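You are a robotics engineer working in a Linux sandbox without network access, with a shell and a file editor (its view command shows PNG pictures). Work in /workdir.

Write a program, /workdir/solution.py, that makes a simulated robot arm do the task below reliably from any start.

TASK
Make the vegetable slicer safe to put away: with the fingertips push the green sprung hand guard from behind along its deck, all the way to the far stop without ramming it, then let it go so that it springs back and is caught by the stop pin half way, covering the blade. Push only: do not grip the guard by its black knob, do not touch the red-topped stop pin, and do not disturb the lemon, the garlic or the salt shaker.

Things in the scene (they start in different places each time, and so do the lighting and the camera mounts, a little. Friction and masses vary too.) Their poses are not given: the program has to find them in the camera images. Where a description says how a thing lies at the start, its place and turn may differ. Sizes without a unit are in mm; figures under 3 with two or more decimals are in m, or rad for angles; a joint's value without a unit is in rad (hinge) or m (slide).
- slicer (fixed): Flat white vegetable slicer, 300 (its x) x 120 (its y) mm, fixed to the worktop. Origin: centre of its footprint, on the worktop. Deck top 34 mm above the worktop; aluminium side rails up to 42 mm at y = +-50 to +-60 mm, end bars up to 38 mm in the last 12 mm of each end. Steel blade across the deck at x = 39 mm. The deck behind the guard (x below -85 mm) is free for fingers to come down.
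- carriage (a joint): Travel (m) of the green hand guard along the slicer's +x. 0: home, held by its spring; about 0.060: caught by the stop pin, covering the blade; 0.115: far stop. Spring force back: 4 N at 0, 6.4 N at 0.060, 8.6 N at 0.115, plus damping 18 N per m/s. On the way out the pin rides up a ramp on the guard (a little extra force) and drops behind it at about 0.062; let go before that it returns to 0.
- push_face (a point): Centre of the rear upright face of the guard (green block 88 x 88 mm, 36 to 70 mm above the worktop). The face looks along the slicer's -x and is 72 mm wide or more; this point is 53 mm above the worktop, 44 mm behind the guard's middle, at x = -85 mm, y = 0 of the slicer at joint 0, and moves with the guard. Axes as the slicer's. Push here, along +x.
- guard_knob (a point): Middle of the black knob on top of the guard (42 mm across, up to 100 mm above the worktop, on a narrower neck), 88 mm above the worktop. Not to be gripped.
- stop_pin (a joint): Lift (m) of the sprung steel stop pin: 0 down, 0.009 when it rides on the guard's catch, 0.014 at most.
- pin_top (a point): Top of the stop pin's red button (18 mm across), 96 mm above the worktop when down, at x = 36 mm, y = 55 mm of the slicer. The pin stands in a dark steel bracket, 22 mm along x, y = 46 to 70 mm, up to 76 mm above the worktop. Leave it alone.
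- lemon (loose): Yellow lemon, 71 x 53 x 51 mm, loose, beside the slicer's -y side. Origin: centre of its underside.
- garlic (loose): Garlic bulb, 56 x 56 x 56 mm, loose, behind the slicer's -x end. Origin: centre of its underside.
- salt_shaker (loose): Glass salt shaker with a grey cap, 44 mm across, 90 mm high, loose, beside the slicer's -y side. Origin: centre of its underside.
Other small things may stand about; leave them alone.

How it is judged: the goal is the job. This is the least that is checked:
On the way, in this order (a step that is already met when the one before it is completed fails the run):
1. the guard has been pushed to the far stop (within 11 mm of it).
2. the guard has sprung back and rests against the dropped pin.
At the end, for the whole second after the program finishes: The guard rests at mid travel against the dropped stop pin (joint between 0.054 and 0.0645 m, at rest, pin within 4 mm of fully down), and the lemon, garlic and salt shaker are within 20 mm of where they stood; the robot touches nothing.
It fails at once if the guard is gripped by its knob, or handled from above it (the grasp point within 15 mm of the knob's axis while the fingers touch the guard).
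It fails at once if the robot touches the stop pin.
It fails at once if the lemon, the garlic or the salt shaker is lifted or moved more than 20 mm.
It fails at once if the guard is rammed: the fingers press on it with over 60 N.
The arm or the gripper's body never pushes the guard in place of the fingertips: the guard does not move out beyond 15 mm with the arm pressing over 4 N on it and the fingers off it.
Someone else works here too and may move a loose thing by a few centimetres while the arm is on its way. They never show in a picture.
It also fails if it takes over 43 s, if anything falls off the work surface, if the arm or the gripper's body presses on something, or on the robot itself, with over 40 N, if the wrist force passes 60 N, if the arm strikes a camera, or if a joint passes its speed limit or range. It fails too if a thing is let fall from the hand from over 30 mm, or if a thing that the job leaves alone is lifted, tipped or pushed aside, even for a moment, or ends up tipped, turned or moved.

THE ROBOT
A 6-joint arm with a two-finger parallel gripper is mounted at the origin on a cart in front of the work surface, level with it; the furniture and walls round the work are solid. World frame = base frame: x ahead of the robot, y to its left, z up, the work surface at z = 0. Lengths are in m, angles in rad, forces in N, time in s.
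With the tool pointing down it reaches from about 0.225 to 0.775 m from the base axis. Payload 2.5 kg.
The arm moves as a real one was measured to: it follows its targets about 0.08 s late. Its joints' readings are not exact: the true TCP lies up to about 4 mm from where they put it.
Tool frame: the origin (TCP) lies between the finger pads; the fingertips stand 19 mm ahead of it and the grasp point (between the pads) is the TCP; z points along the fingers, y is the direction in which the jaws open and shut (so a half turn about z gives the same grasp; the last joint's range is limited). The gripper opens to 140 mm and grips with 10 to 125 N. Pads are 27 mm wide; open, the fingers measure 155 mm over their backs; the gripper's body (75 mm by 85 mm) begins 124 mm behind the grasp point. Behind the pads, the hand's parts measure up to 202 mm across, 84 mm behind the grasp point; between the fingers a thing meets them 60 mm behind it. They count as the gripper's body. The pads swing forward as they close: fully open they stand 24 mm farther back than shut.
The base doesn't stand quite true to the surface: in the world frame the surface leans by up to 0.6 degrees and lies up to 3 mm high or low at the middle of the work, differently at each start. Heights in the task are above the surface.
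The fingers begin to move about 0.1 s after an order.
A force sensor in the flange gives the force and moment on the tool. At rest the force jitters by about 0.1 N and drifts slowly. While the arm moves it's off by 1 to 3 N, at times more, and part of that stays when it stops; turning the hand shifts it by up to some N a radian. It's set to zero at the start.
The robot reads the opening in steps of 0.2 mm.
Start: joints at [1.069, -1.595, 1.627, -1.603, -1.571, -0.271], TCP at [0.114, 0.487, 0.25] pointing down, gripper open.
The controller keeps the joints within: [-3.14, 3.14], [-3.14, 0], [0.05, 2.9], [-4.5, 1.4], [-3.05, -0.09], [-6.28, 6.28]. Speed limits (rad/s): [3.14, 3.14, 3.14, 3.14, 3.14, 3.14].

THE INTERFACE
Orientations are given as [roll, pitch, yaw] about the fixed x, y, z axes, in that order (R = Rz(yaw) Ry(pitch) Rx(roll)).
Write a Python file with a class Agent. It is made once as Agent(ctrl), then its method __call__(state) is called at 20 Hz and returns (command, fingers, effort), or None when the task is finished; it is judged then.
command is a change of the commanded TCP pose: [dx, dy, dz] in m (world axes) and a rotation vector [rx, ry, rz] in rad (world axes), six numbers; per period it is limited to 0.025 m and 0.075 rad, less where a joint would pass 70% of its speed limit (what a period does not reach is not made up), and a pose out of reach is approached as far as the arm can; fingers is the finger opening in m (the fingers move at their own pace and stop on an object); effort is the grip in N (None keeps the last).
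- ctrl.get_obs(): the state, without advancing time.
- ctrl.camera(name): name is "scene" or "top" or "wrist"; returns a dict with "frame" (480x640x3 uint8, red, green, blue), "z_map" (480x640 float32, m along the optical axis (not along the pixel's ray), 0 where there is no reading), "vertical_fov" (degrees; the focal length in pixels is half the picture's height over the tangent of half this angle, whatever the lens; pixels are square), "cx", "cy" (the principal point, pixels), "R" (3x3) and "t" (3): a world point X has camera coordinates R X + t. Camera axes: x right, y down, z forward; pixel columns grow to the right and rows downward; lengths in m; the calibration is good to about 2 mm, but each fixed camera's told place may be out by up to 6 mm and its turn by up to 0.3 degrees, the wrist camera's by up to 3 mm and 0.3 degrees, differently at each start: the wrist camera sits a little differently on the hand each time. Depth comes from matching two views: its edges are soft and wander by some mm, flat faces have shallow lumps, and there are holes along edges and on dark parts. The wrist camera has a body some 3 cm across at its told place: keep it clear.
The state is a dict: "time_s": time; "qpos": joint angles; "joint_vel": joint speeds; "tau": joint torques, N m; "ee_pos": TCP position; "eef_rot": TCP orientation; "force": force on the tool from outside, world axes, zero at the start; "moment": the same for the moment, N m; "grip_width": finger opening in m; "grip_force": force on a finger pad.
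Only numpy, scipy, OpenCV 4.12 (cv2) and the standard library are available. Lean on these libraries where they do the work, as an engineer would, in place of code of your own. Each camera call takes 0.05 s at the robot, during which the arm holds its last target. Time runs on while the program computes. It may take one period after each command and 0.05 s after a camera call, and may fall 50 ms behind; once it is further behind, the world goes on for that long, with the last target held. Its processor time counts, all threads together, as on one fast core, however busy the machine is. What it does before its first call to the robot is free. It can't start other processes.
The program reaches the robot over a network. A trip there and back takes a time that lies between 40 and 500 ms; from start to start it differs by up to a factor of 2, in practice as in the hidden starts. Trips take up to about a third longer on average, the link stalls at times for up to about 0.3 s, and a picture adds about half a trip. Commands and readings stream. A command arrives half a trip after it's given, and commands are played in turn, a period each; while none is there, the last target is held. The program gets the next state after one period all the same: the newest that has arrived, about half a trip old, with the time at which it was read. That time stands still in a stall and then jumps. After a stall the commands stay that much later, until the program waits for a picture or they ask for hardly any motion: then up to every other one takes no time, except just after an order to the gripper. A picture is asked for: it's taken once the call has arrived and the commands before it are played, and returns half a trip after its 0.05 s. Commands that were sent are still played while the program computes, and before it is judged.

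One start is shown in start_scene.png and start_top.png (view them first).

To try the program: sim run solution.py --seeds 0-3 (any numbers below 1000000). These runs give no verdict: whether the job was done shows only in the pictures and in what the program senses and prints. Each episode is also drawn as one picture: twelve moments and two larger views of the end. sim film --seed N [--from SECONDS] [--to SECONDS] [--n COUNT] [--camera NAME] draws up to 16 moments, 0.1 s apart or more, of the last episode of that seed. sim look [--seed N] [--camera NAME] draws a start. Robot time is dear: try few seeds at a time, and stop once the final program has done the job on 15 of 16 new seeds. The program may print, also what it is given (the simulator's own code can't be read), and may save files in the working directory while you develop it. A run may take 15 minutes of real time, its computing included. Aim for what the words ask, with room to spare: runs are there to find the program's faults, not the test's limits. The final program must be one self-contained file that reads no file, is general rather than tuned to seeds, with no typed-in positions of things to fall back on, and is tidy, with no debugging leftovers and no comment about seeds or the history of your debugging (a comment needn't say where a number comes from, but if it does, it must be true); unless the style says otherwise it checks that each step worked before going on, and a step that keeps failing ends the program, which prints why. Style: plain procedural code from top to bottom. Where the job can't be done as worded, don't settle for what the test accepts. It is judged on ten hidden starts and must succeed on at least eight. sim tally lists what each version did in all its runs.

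View /workdir/start_scene.png

View /workdir/start_top.png

```bash
cd /workdir; ls -la; sim --help; sim run --help; sim film --help; sim look --help; python -V; nproc
```

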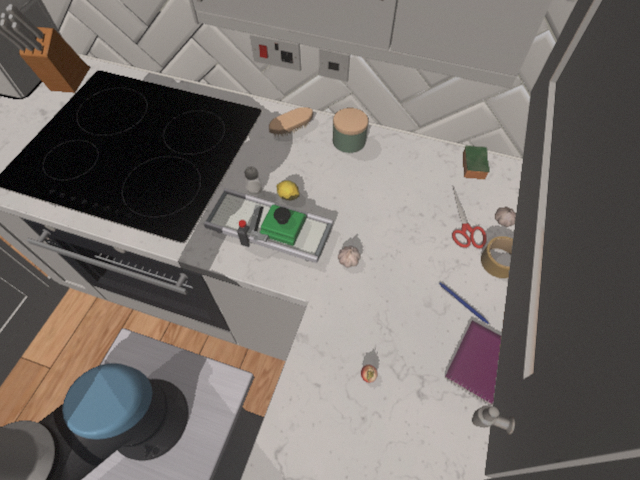

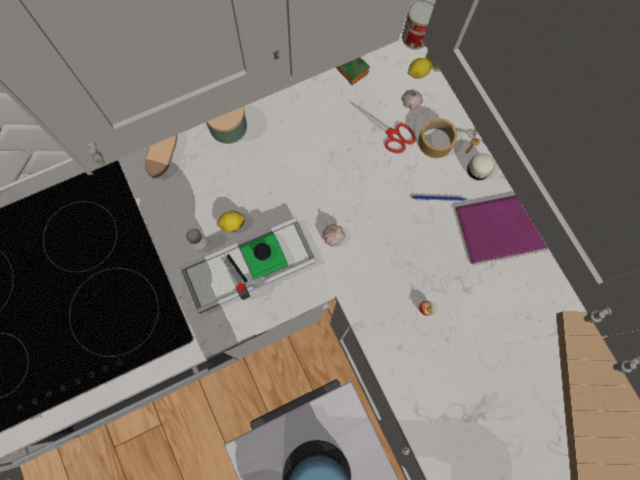

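```text
total 944
drwxr-xr-x  3 agent agent   4096 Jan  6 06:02 .
drwxr-xr-x 23 root  root    4096 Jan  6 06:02 ..
drwxr-xr-x  2 agent agent   4096 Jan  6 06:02 pics
-rw-r--r--  1 agent agent 475246 Jan  1  1970 start_scene.png
-rw-r--r--  1 agent agent 472764 Jan  1  1970 start_top.png
usage: sim [-h] {run,look,film,tally} ...

positional arguments:
  {run,look,film,tally}

options:
  -h, --help            show this help message and exit
usage: sim run [-h] [--seeds SEEDS] [--film] program

positional arguments:
  program

options:
  -h, --help     show this help message and exit
  --seeds SEEDS
  --film
usage: sim film [-h] [--seed SEED] [--from START] [--to STOP] [--n N]
                [--camera CAMERA]

options:
  -h, --help       show this help message and exit
  --seed SEED
  --from START
  --to STOP
  --n N
  --camera CAMERA
usage: sim look [-h] [--seed SEED] [--camera CAMERA]

options:
  -h, --help       show this help message and exit
  --seed SEED
  --camera CAMERA
Python 3.13.15
4
```

```bash
cd /workdir; mkdir -p dev; cat > dev/grab.py <<'E'
import numpy as np, pickle, os, time
class Agent:
    def __init__(s, ctrl):
        s.c=ctrl
    def __call__(s, st):
        d={n:s.c.camera(n) for n in ("scene","top","wrist")}
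        d['st']=st
        print(st, s.c.get_obs()['time_s'])
        for n in ("scene","top","wrist"):
            c=d[n]; print(n, -np.array(c['R']).T@c['t'], np.round(c['R'],3).tolist(), c['vertical_fov'],c['cx'],c['cy'])
        k=0
        while os.path.exists(f'/workdir/dev/g{k}.pkl'): k+=1
        pickle.dump(d,open(f'/workdir/dev/g{k}.pkl','wb'))
        return None
E
sim run dev/grab.py --seeds 0-3; ls dev pics
```

```text
seed 0: ran (2.18 s)
  peaks (forces smoothed over 0.04 s; joint_speed as a share of its limit): {'wrist_N': 0.04, 'joint_speed': 0.0}
  printed:
    {'time_s': 0.0, 'qpos': array([ 1.068696, -1.5945  ,  1.6272  , -1.6035  , -1.5708  , -0.271308]), 'joint_vel': array([ 0.00099569, -0.00068411, -0.0021679 , -0.00070952, -0.0021811 ,
            0.00016151]), 'tau': array([ 5.07224209e-02, -2.27807782e+01, -2.36927354e+01, -2.69082880e+00,
           -3.31420700e-03,  2.12480100e-02]), 'ee_pos': array([0.11437573, 0.48675106, 0.25019886]), 'eef_rot': array([ 3.14158813e+00, -2.55445470e-06,  1.34000400e+00]), 'force': array([0., 0., 0.]), 'moment': array([-4.76335004e-05, -6.70218568e-04,  4.05422182e-04]), 'grip_force': 0.0, 'grip_width': 0.14007} 0.8083
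    scene [-0.03603167 -0.40100147  0.90933256] [[0.334, -0.942, -0.025], [-0.807, -0.272, -0.525], [0.488, 0.195, -0.851]] 58.48103313791927 321.1375345449203 242.95756110550465
    top [ 0.16926315 -0.0460265   1.36085041] [[-0.428, -0.904, -0.003], [-0.875, 0.415, -0.248], [0.226, -0.103, -0.969]] 45.701602910082634 310.6342111946149 237.293038425333
    wrist [0.12235563 0.57105991 0.4564136 ] [[0.973, -0.229, 0.0], [-0.222, -0.943, 0.247], [-0.056, -0.241, -0.969]] 59.690975179926234 320.8751840943051 238.7406483312909
seed 1: ran (2.16 s)
  peaks (forces smoothed over 0.04 s; joint_speed as a share of its limit): {'wrist_N': 0.03, 'joint_speed': 0.0}
  printed:
    {'time_s': 0.0, 'qpos': array([ 1.068696, -1.5945  ,  1.6272  , -1.6035  , -1.5708  , -0.271296]), 'joint_vel': array([-0.00039905,  0.00093854, -0.00203425, -0.00059839,  0.00247469,
            0.00130901]), 'tau': array([ -0.18482627, -22.45200607, -23.68919994,  -2.70063382,
             0.04744713,   0.04938748]), 'ee_pos': array([0.11437573, 0.48675106, 0.25019886]), 'eef_rot': array([ 3.14158813e+00, -2.55450898e-06,  1.33999200e+00]), 'force': array([0., 0., 0.]), 'moment': array([0.00776821, 0.00517851, 0.00292715]), 'grip_force': 0.0, 'grip_width': 0.14007} 0.7833
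    scene [-0.0124633  -0.37705287  0.91423953] [[0.358, -0.934, -0.006], [-0.791, -0.3, -0.533], [0.496, 0.196, -0.846]] 58.48103313791927 321.1375345449203 242.95756110550465
    top [ 0.18001364 -0.0484038   1.35490267] [[-0.515, -0.857, -0.002], [-0.835, 0.502, -0.225], [0.194, -0.114, -0.974]] 45.701602910082634 310.6342111946149 237.293038425333
    wrist [0.12235952 0.5710586  0.45641559] [[0.973, -0.229, 0.0], [-0.222, -0.943, 0.247], [-0.056, -0.241, -0.969]] 59.690975179926234 320.8751840943051 238.7406483312909
seed 2: ran (2.05 s)
  peaks (forces smoothed over 0.04 s; joint_speed as a share of its limit): {'wrist_N': 0.03, 'joint_speed': 0.0}
  printed:
    {'time_s': 0.0, 'qpos': array([ 1.068708, -1.5945  ,  1.6272  , -1.6035  , -1.5708  , -0.271296]), 'joint_vel': array([-0.00116039, -0.00085692,  0.00131613,  0.0010036 ,  0.00110206,
           -0.0018763 ]), 'tau': array([ 1.10106064e-01, -2.29896957e+01, -2.36887425e+01, -2.68750839e+00,
            3.62241261e-03, -3.81969330e-02]), 'ee_pos': array([0.11436989, 0.48675244, 0.25019886]), 'eef_rot': array([ 3.14158813e+00, -2.55450898e-06,  1.34000400e+00]), 'force': array([0., 0., 0.]), 'moment': array([-0.00011925,  0.00112855,  0.00085103]), 'grip_force': 0.0, 'grip_width': 0.14007} 0.6833
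    scene [-0.04246542 -0.40258413  0.9134061 ] [[0.355, -0.935, -0.007], [-0.792, -0.297, -0.533], [0.496, 0.195, -0.846]] 58.48103313791927 321.1375345449203 242.95756110550465
    top [ 0.15264498 -0.06625523  1.38146238] [[-0.454, -0.891, -0.016], [-0.863, 0.444, -0.242], [0.223, -0.096, -0.97]] 45.701602910082634 310.6342111946149 237.293038425333
    wrist [0.12236176 0.57105782 0.4564167 ] [[0.973, -0.229, 0.0], [-0.222, -0.943, 0.247], [-0.056, -0.241, -0.969]] 59.690975179926234 320.8751840943051 238.7406483312909
seed 3: ran (2.22 s)
  peaks (forces smoothed over 0.04 s; joint_speed as a share of its limit): {'wrist_N': 0.02, 'joint_speed': 0.0}
  printed:
    {'time_s': 0.0, 'qpos': array([ 1.068708, -1.5945  ,  1.6272  , -1.6035  , -1.570788, -0.271296]), 'joint_vel': array([-0.00072254,  0.00144202,  0.00036432,  0.00033744, -0.00011648,
           -0.00148121]), 'tau': array([ 2.79735379e-01, -2.30834011e+01, -2.36997937e+01, -2.62745552e+00,
            4.59989542e-02, -7.68789897e-03]), 'ee_pos': array([0.11436647, 0.48675431, 0.25019886]), 'eef_rot': array([-3.14158562e+00, -5.77027209e-06,  1.34000400e+00]), 'force': array([0., 0., 0.]), 'moment': array([-0.00611548,  0.00095785,  0.00466199]), 'grip_force': 0.0, 'grip_width': 0.14007} 0.825
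    scene [-0.04039713 -0.38719922  0.91275884] [[0.407, -0.913, 0.017], [-0.764, -0.351, -0.541], [0.5, 0.207, -0.841]] 58.48103313791927 321.1375345449203 242.95756110550465
    top [ 0.15668503 -0.06105202  1.37169997] [[-0.44, -0.898, -0.006], [-0.871, 0.428, -0.241], [0.219, -0.101, -0.97]] 45.701602910082634 310.6342111946149 237.293038425333
    wrist [0.12235697 0.57105827 0.45641491] [[0.973, -0.229, 0.0], [-0.222, -0.943, 0.247], [-0.056, -0.241, -0.969]] 59.690975179926234 320.8751840943051 238.7406483312909
4 run
dev:
g0.pkl
g1.pkl
g2.pkl
g3.pkl
grab.py

pics:
```

```bash
cd /workdir; cat > dev/view.py <<'E'
import numpy as np, pickle, cv2
def cloud(c):
    z=c['z_map']; h,w=z.shape; f=h/2/np.tan(np.radians(c['vertical_fov'])/2)
    v,u=np.mgrid[:h,:w]
    P=np.dstack([(u-c['cx'])/f*z,(v-c['cy'])/f*z,z])
    return (P-c['t'])@np.array(c['R'])
if __name__=='__main__':
  rows=[]
  for k in range(4):
    d=pickle.load(open(f'dev/g{k}.pkl','rb'))
    row=[]
    for n in('top','scene'):
        c=d[n]; P=cloud(c)
        hm=cv2.applyColorMap(np.clip((P[...,2]+.01)/.12*255,0,255).astype(np.uint8),cv2.COLORMAP_JET); hm[c['z_map']==0]=0
        hsv=cv2.cvtColor(c['frame'],cv2.COLOR_RGB2HSV)
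        g=(hsv[...,0]>55)&(hsv[...,0]<85)&(hsv[...,1]>150)&(hsv[...,2]>50)&(c['z_map']>0)
        print(k,n,np.median(P[g],0),g.sum(), np.median(hsv[g],0))
        row+=[c['frame'][130:370,120:400,::-1],hm[130:370,120:400]]
    rows.append(np.hstack(row))
  cv2.imwrite('dev/v.png',cv2.resize(np.vstack(rows),None,fx=1.4,fy=1.4))
  cv2.imwrite('dev/w.png',np.hstack([d['wrist']['frame'][...,::-1],d['scene']['frame'][...,::-1]]))
E
python dev/view.py; ls -R pics
```

View /workdir/dev/v.png

View /workdir/dev/w.png

```text
0 top [ 0.39385892 -0.26227184  0.06353721] 997 [ 67. 172. 134.]
0 scene [ 0.37899465 -0.28139545  0.06618111] 509 [ 66. 155. 104.]
1 top [ 0.4551483  -0.2445497   0.06260807] 967 [ 68. 164. 150.]
1 scene [ 0.44314167 -0.25227196  0.06818347] 952 [ 66. 157. 139.]
2 top [ 0.43841957 -0.26471732  0.06909347] 1015 [ 68. 173. 133.]
2 scene [nan nan nan] 0 [nan nan nan]
3 top [ 0.50315193 -0.10132589  0.0640136 ] 1069 [ 66. 173. 132.]
3 scene [ 0.49854403 -0.12371708  0.06630826] 835 [ 65. 157. 130.]
pics:
numpy/_core/fromnumeric.py:3860: RuntimeWarning: Mean of empty slice.
  return _methods._mean(a, axis=axis, dtype=dtype,
numpy/_core/_methods.py:136: RuntimeWarning: invalid value encountered in divide
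  ret = um.true_divide(
```

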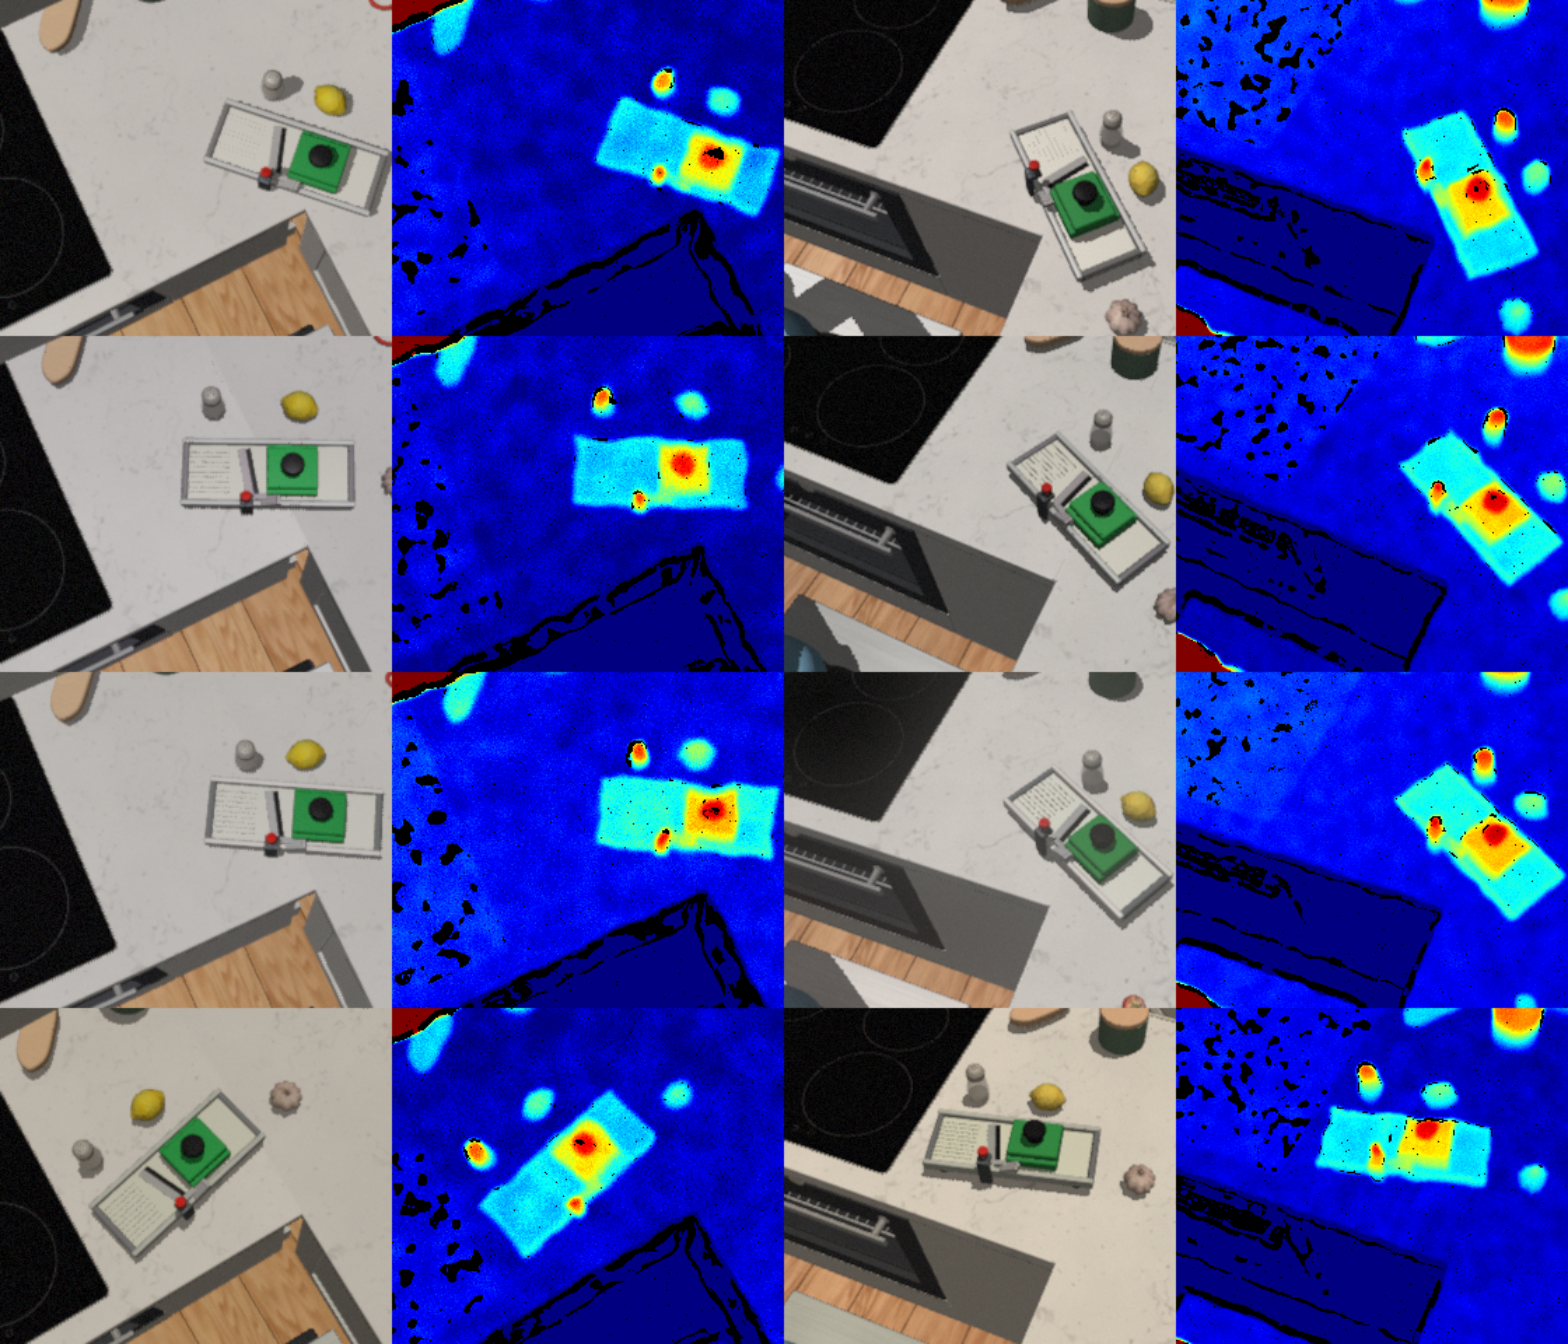

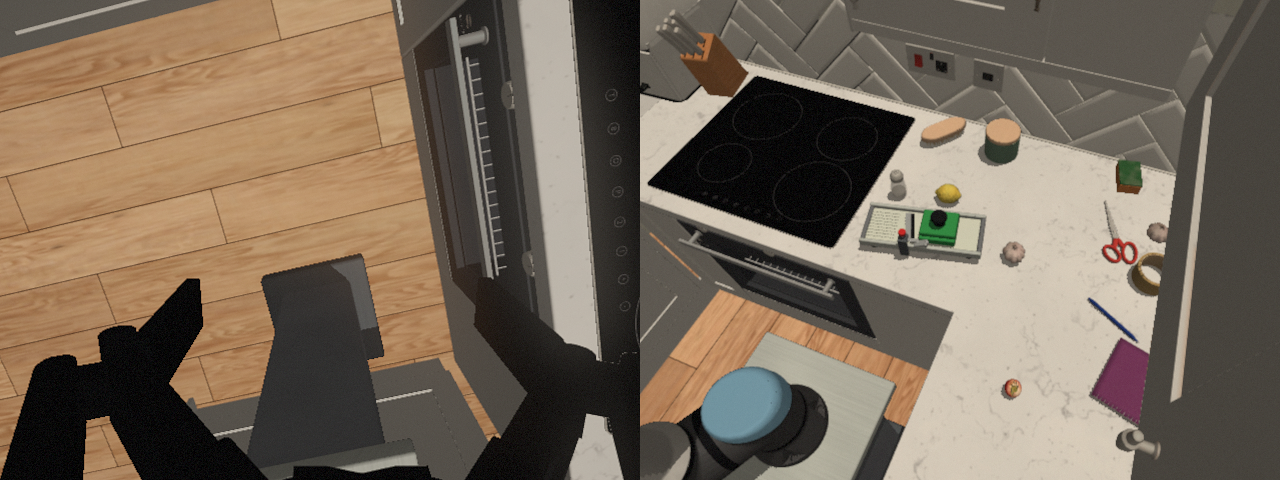

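```bash
cd /workdir; cat > dev/room.py <<'E'
from view import *
ims=[]
for k in (0,3):
    d=pickle.load(open(f'dev/g{k}.pkl','rb'))
    H=np.full((700,700),-1.)
    for n in('top','scene'):
        c=d[n]; P=cloud(c)[c['z_map']>0]
        r=((1.1-P[:,0])/.003).astype(int); q=((1.05-P[:,1])/.003).astype(int)
        ok=(r>=0)&(r<700)&(q>=0)&(q<700)
        np.maximum.at(H,(r[ok],q[ok]),P[ok,2])
        m=(P[:,2]>.3)&(P[:,0]>.35)&(abs(P[:,1]+.1)<.3); print(n,'front',np.percentile(P[m,0],[1,10,50]),np.percentile(P[m&(P[:,0]<.75),2],[1,10]))
        m=(P[:,2]>.3)&(P[:,1]<-.35)&(P[:,0]<.5); print(n,'right',np.percentile(P[m,1],[99,90,50]),np.percentile(P[m,2],[1,10]))
    H=cv2.dilate(H,np.ones((2,2)))
    im=cv2.applyColorMap(np.clip((H+.05)/.8*255,0,255).astype(np.uint8),cv2.COLORMAP_JET); im[H<-.05]=0
    cv2.circle(im,(350,367),int(.5/.003),(255,255,255)); ims.append(im[:520])
cv2.imwrite('dev/v.png',np.hstack(ims))
E
python dev/room.py
```

View /workdir/dev/v.png

```text
top front [0.67027536 0.67272492 0.67732936] [0.42362264 0.47648619]
top right [-0.51516213 -0.52056866 -0.53026152] [0.44168918 0.49143074]
scene front [0.66033667 0.66232274 0.66490818] [0.40308515 0.42998498]
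scene right [-0.51235968 -0.51506272 -0.51846465] [0.45080072 0.50763059]
top front [0.66538994 0.66794953 0.67426179] [0.4156689  0.47007121]
top right [-0.50281495 -0.50878413 -0.51759903] [0.44275709 0.49096781]
scene front [0.67185649 0.67422654 0.67675334] [0.40809624 0.42912758]
scene right [-0.5039758  -0.5154164  -0.52350766] [0.44967335 0.49514003]
```

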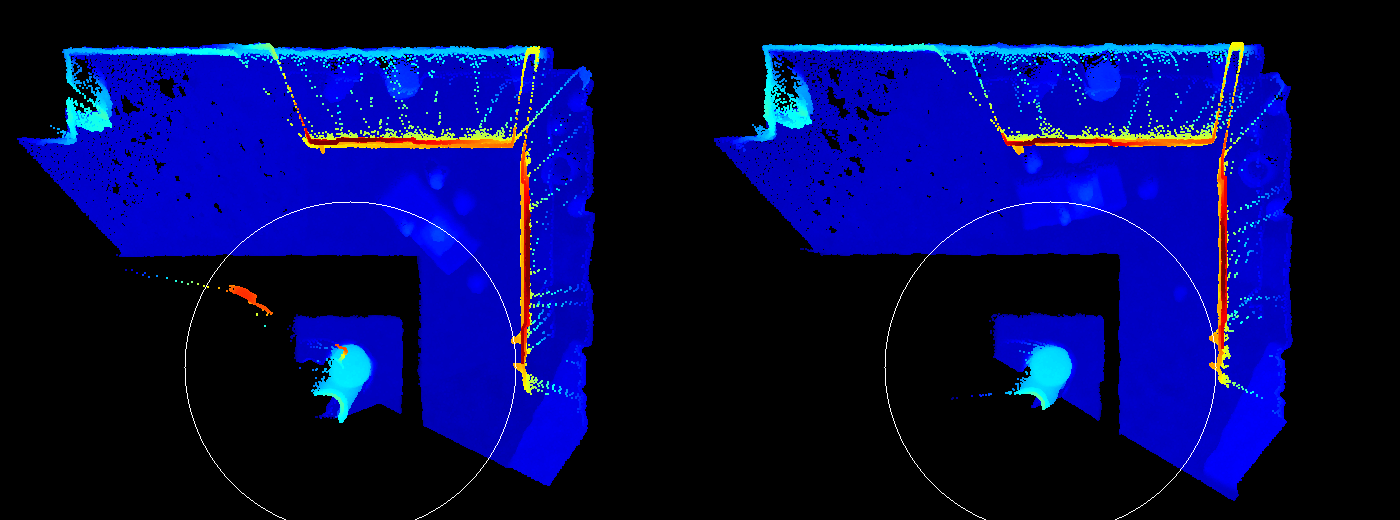

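```bash
cd /workdir; cat > dev/probe.py <<'E'
import numpy as np, pickle, cv2, os
from scipy.spatial.transform import Rotation as Rot
def cloud(c):
    z=c['z_map']; h,w=z.shape; f=h/2/np.tan(np.radians(c['vertical_fov'])/2)
    v,u=np.mgrid[:h,:w]
    P=np.dstack([(u-c['cx'])/f*z,(v-c['cy'])/f*z,z])
    return (P-c['t'])@np.array(c['R'])
def job(ctrl):
    D={}
    c=D['top']=ctrl.camera('top'); P=cloud(c)
    hsv=cv2.cvtColor(c['frame'],cv2.COLOR_RGB2HSV)
    g=(hsv[...,0]>55)&(hsv[...,0]<80)&(hsv[...,1]>120)&(hsv[...,2]>50)&(c['z_map']>0)&(P[...,2]>.04)
    G=np.median(P[g],0)
    r=((hsv[...,0]<8)|(hsv[...,0]>172))&(hsv[...,1]>140)&(P[...,2]>.06)&(np.linalg.norm(P-G,axis=2)<.13)
    Rr=np.median(P[r],0); yaw=np.arctan2(*(Rr-G)[1::-1])-np.arctan2(55,77)
    ex=np.array([np.cos(yaw),np.sin(yaw),0]); print(G,Rr,yaw)
    st=ctrl.get_obs(); cur=np.r_[st['ee_pos'],st['eef_rot'][2]]
    log=D['log']=[]
    def move(goal,T,w,arc=False):
        nonlocal cur
        a=cur.copy(); n=int(T*20)
        for i in range(1,n+1):
            s=i/n; s=s*s*(3-2*s); p=a+(goal-a)*s
            if arc:
                rr=np.hypot(*a[:2])*(1-s)+np.hypot(*goal[:2])*s; th=np.arctan2(a[1],a[0])*(1-s)+np.arctan2(goal[1],goal[0])*s
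                p[:2]=rr*np.cos(th),rr*np.sin(th)
            d=p-cur; cur=p
            yield [*d[:3],0,0,d[3]],w,None
            log.append((cur.copy(),ctrl.get_obs()))
    goal=np.r_[(G+.01*ex)[:2],.19,yaw]
    yield from move(goal,3.6,.14,True)
    yield from move(goal,.4,.14)
    D['w1']=ctrl.camera('wrist'); D['s1']=ctrl.get_obs(); print(goal,D['s1']['ee_pos'],D['s1']['force'])
    goal=np.r_[(G-.075*ex)[:2],.14,yaw]
    yield from move(goal,1.2,0)
    yield from move(goal,1.2,0)
    D['w2']=ctrl.camera('wrist'); D['s2']=ctrl.get_obs(); print(goal,D['s2']['ee_pos'],D['s2']['force'],D['s2']['grip_width'])
    k=0
    while os.path.exists(f'/workdir/dev/p{k}.pkl'): k+=1
    pickle.dump(D,open(f'/workdir/dev/p{k}.pkl','wb'))
class Agent:
    def __init__(s, ctrl): s.g=job(ctrl)
    def __call__(s, st): return next(s.g,None)
E
sim run dev/probe.py --seeds 2-4
cat > dev/v2.py <<'E'
from view import *
rows=[]
for k in range(3):
    d=pickle.load(open(f'dev/p{k}.pkl','rb'))
    c=d['w1'];P=cloud(c)
    hm=cv2.applyColorMap(np.clip((P[...,2]+.01)/.12*255,0,255).astype(np.uint8),cv2.COLORMAP_JET); hm[c['z_map']==0]=0
    rows.append(np.hstack([c['frame'][...,::-1],hm,d['w2']['frame'][...,::-1]]))
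cv2.imwrite('dev/v.png',np.vstack(rows))
E
python dev/v2.py; ls -R pics
```

View /workdir/dev/v.png

```text
seed 2: ran (8.47 s)
  peaks (forces smoothed over 0.04 s; joint_speed as a share of its limit): {'wrist_N': 0.67, 'joint_speed': 0.25}
  printed:
    [ 0.39382749 -0.26190693  0.06482442] [ 0.41827406 -0.17464323  0.07912836] 0.6774028789144501
    [ 0.40161952 -0.25563922  0.19        0.67740288] [ 0.40161428 -0.25564643  0.19000734] [-0.44519022 -1.11742419 -0.04782523]
    [ 0.33538725 -0.30891479  0.14        0.67740288] [ 0.33538051 -0.30891119  0.13999968] [-1.15527492 -1.06614673  0.50383074] 0.0
seed 3: ran (8.64 s)
  peaks (forces smoothed over 0.04 s; joint_speed as a share of its limit): {'wrist_N': 0.59, 'joint_speed': 0.24}
  printed:
    [ 0.45612041 -0.24433712  0.06349178] [ 0.44721866 -0.15440771  0.08265503] 1.049211394283995
    [ 0.46110296 -0.23566682  0.19        1.04921139] [ 0.46110541 -0.2356716   0.18999698] [-0.16415168 -0.13520459 -0.32425162]
    [ 0.41875129 -0.30936441  0.14        1.04921139] [ 0.41875627 -0.30936854  0.14000522] [ 0.38428287 -0.19410553 -0.84042666] 0.0
seed 4: ran (8.59 s)
  peaks (forces smoothed over 0.04 s; joint_speed as a share of its limit): {'wrist_N': 0.48, 'joint_speed': 0.2}
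  printed:
    [ 0.46610144 -0.10012001  0.06755437] [ 0.43732185 -0.01576603  0.083565  ] 1.2793395414104989
    [ 0.46897492 -0.09054174  0.19        1.27933954] [ 0.4689791  -0.09054392  0.18999838] [ 0.41012512  0.74857816 -0.01488766]
    [ 0.44455035 -0.17195698  0.14        1.27933954] [ 0.44455697 -0.17195413  0.13999773] [0.19670764 0.5344263  0.13115153] 0.0
seed 2 drawn, picture: /workdir/pics/film_7_2.png
seed 3 drawn, picture: /workdir/pics/film_7_3.png
seed 4 drawn, picture: /workdir/pics/film_7_4.png
3 run
pics:
film_7_2.png
film_7_3.png
film_7_4.png
```

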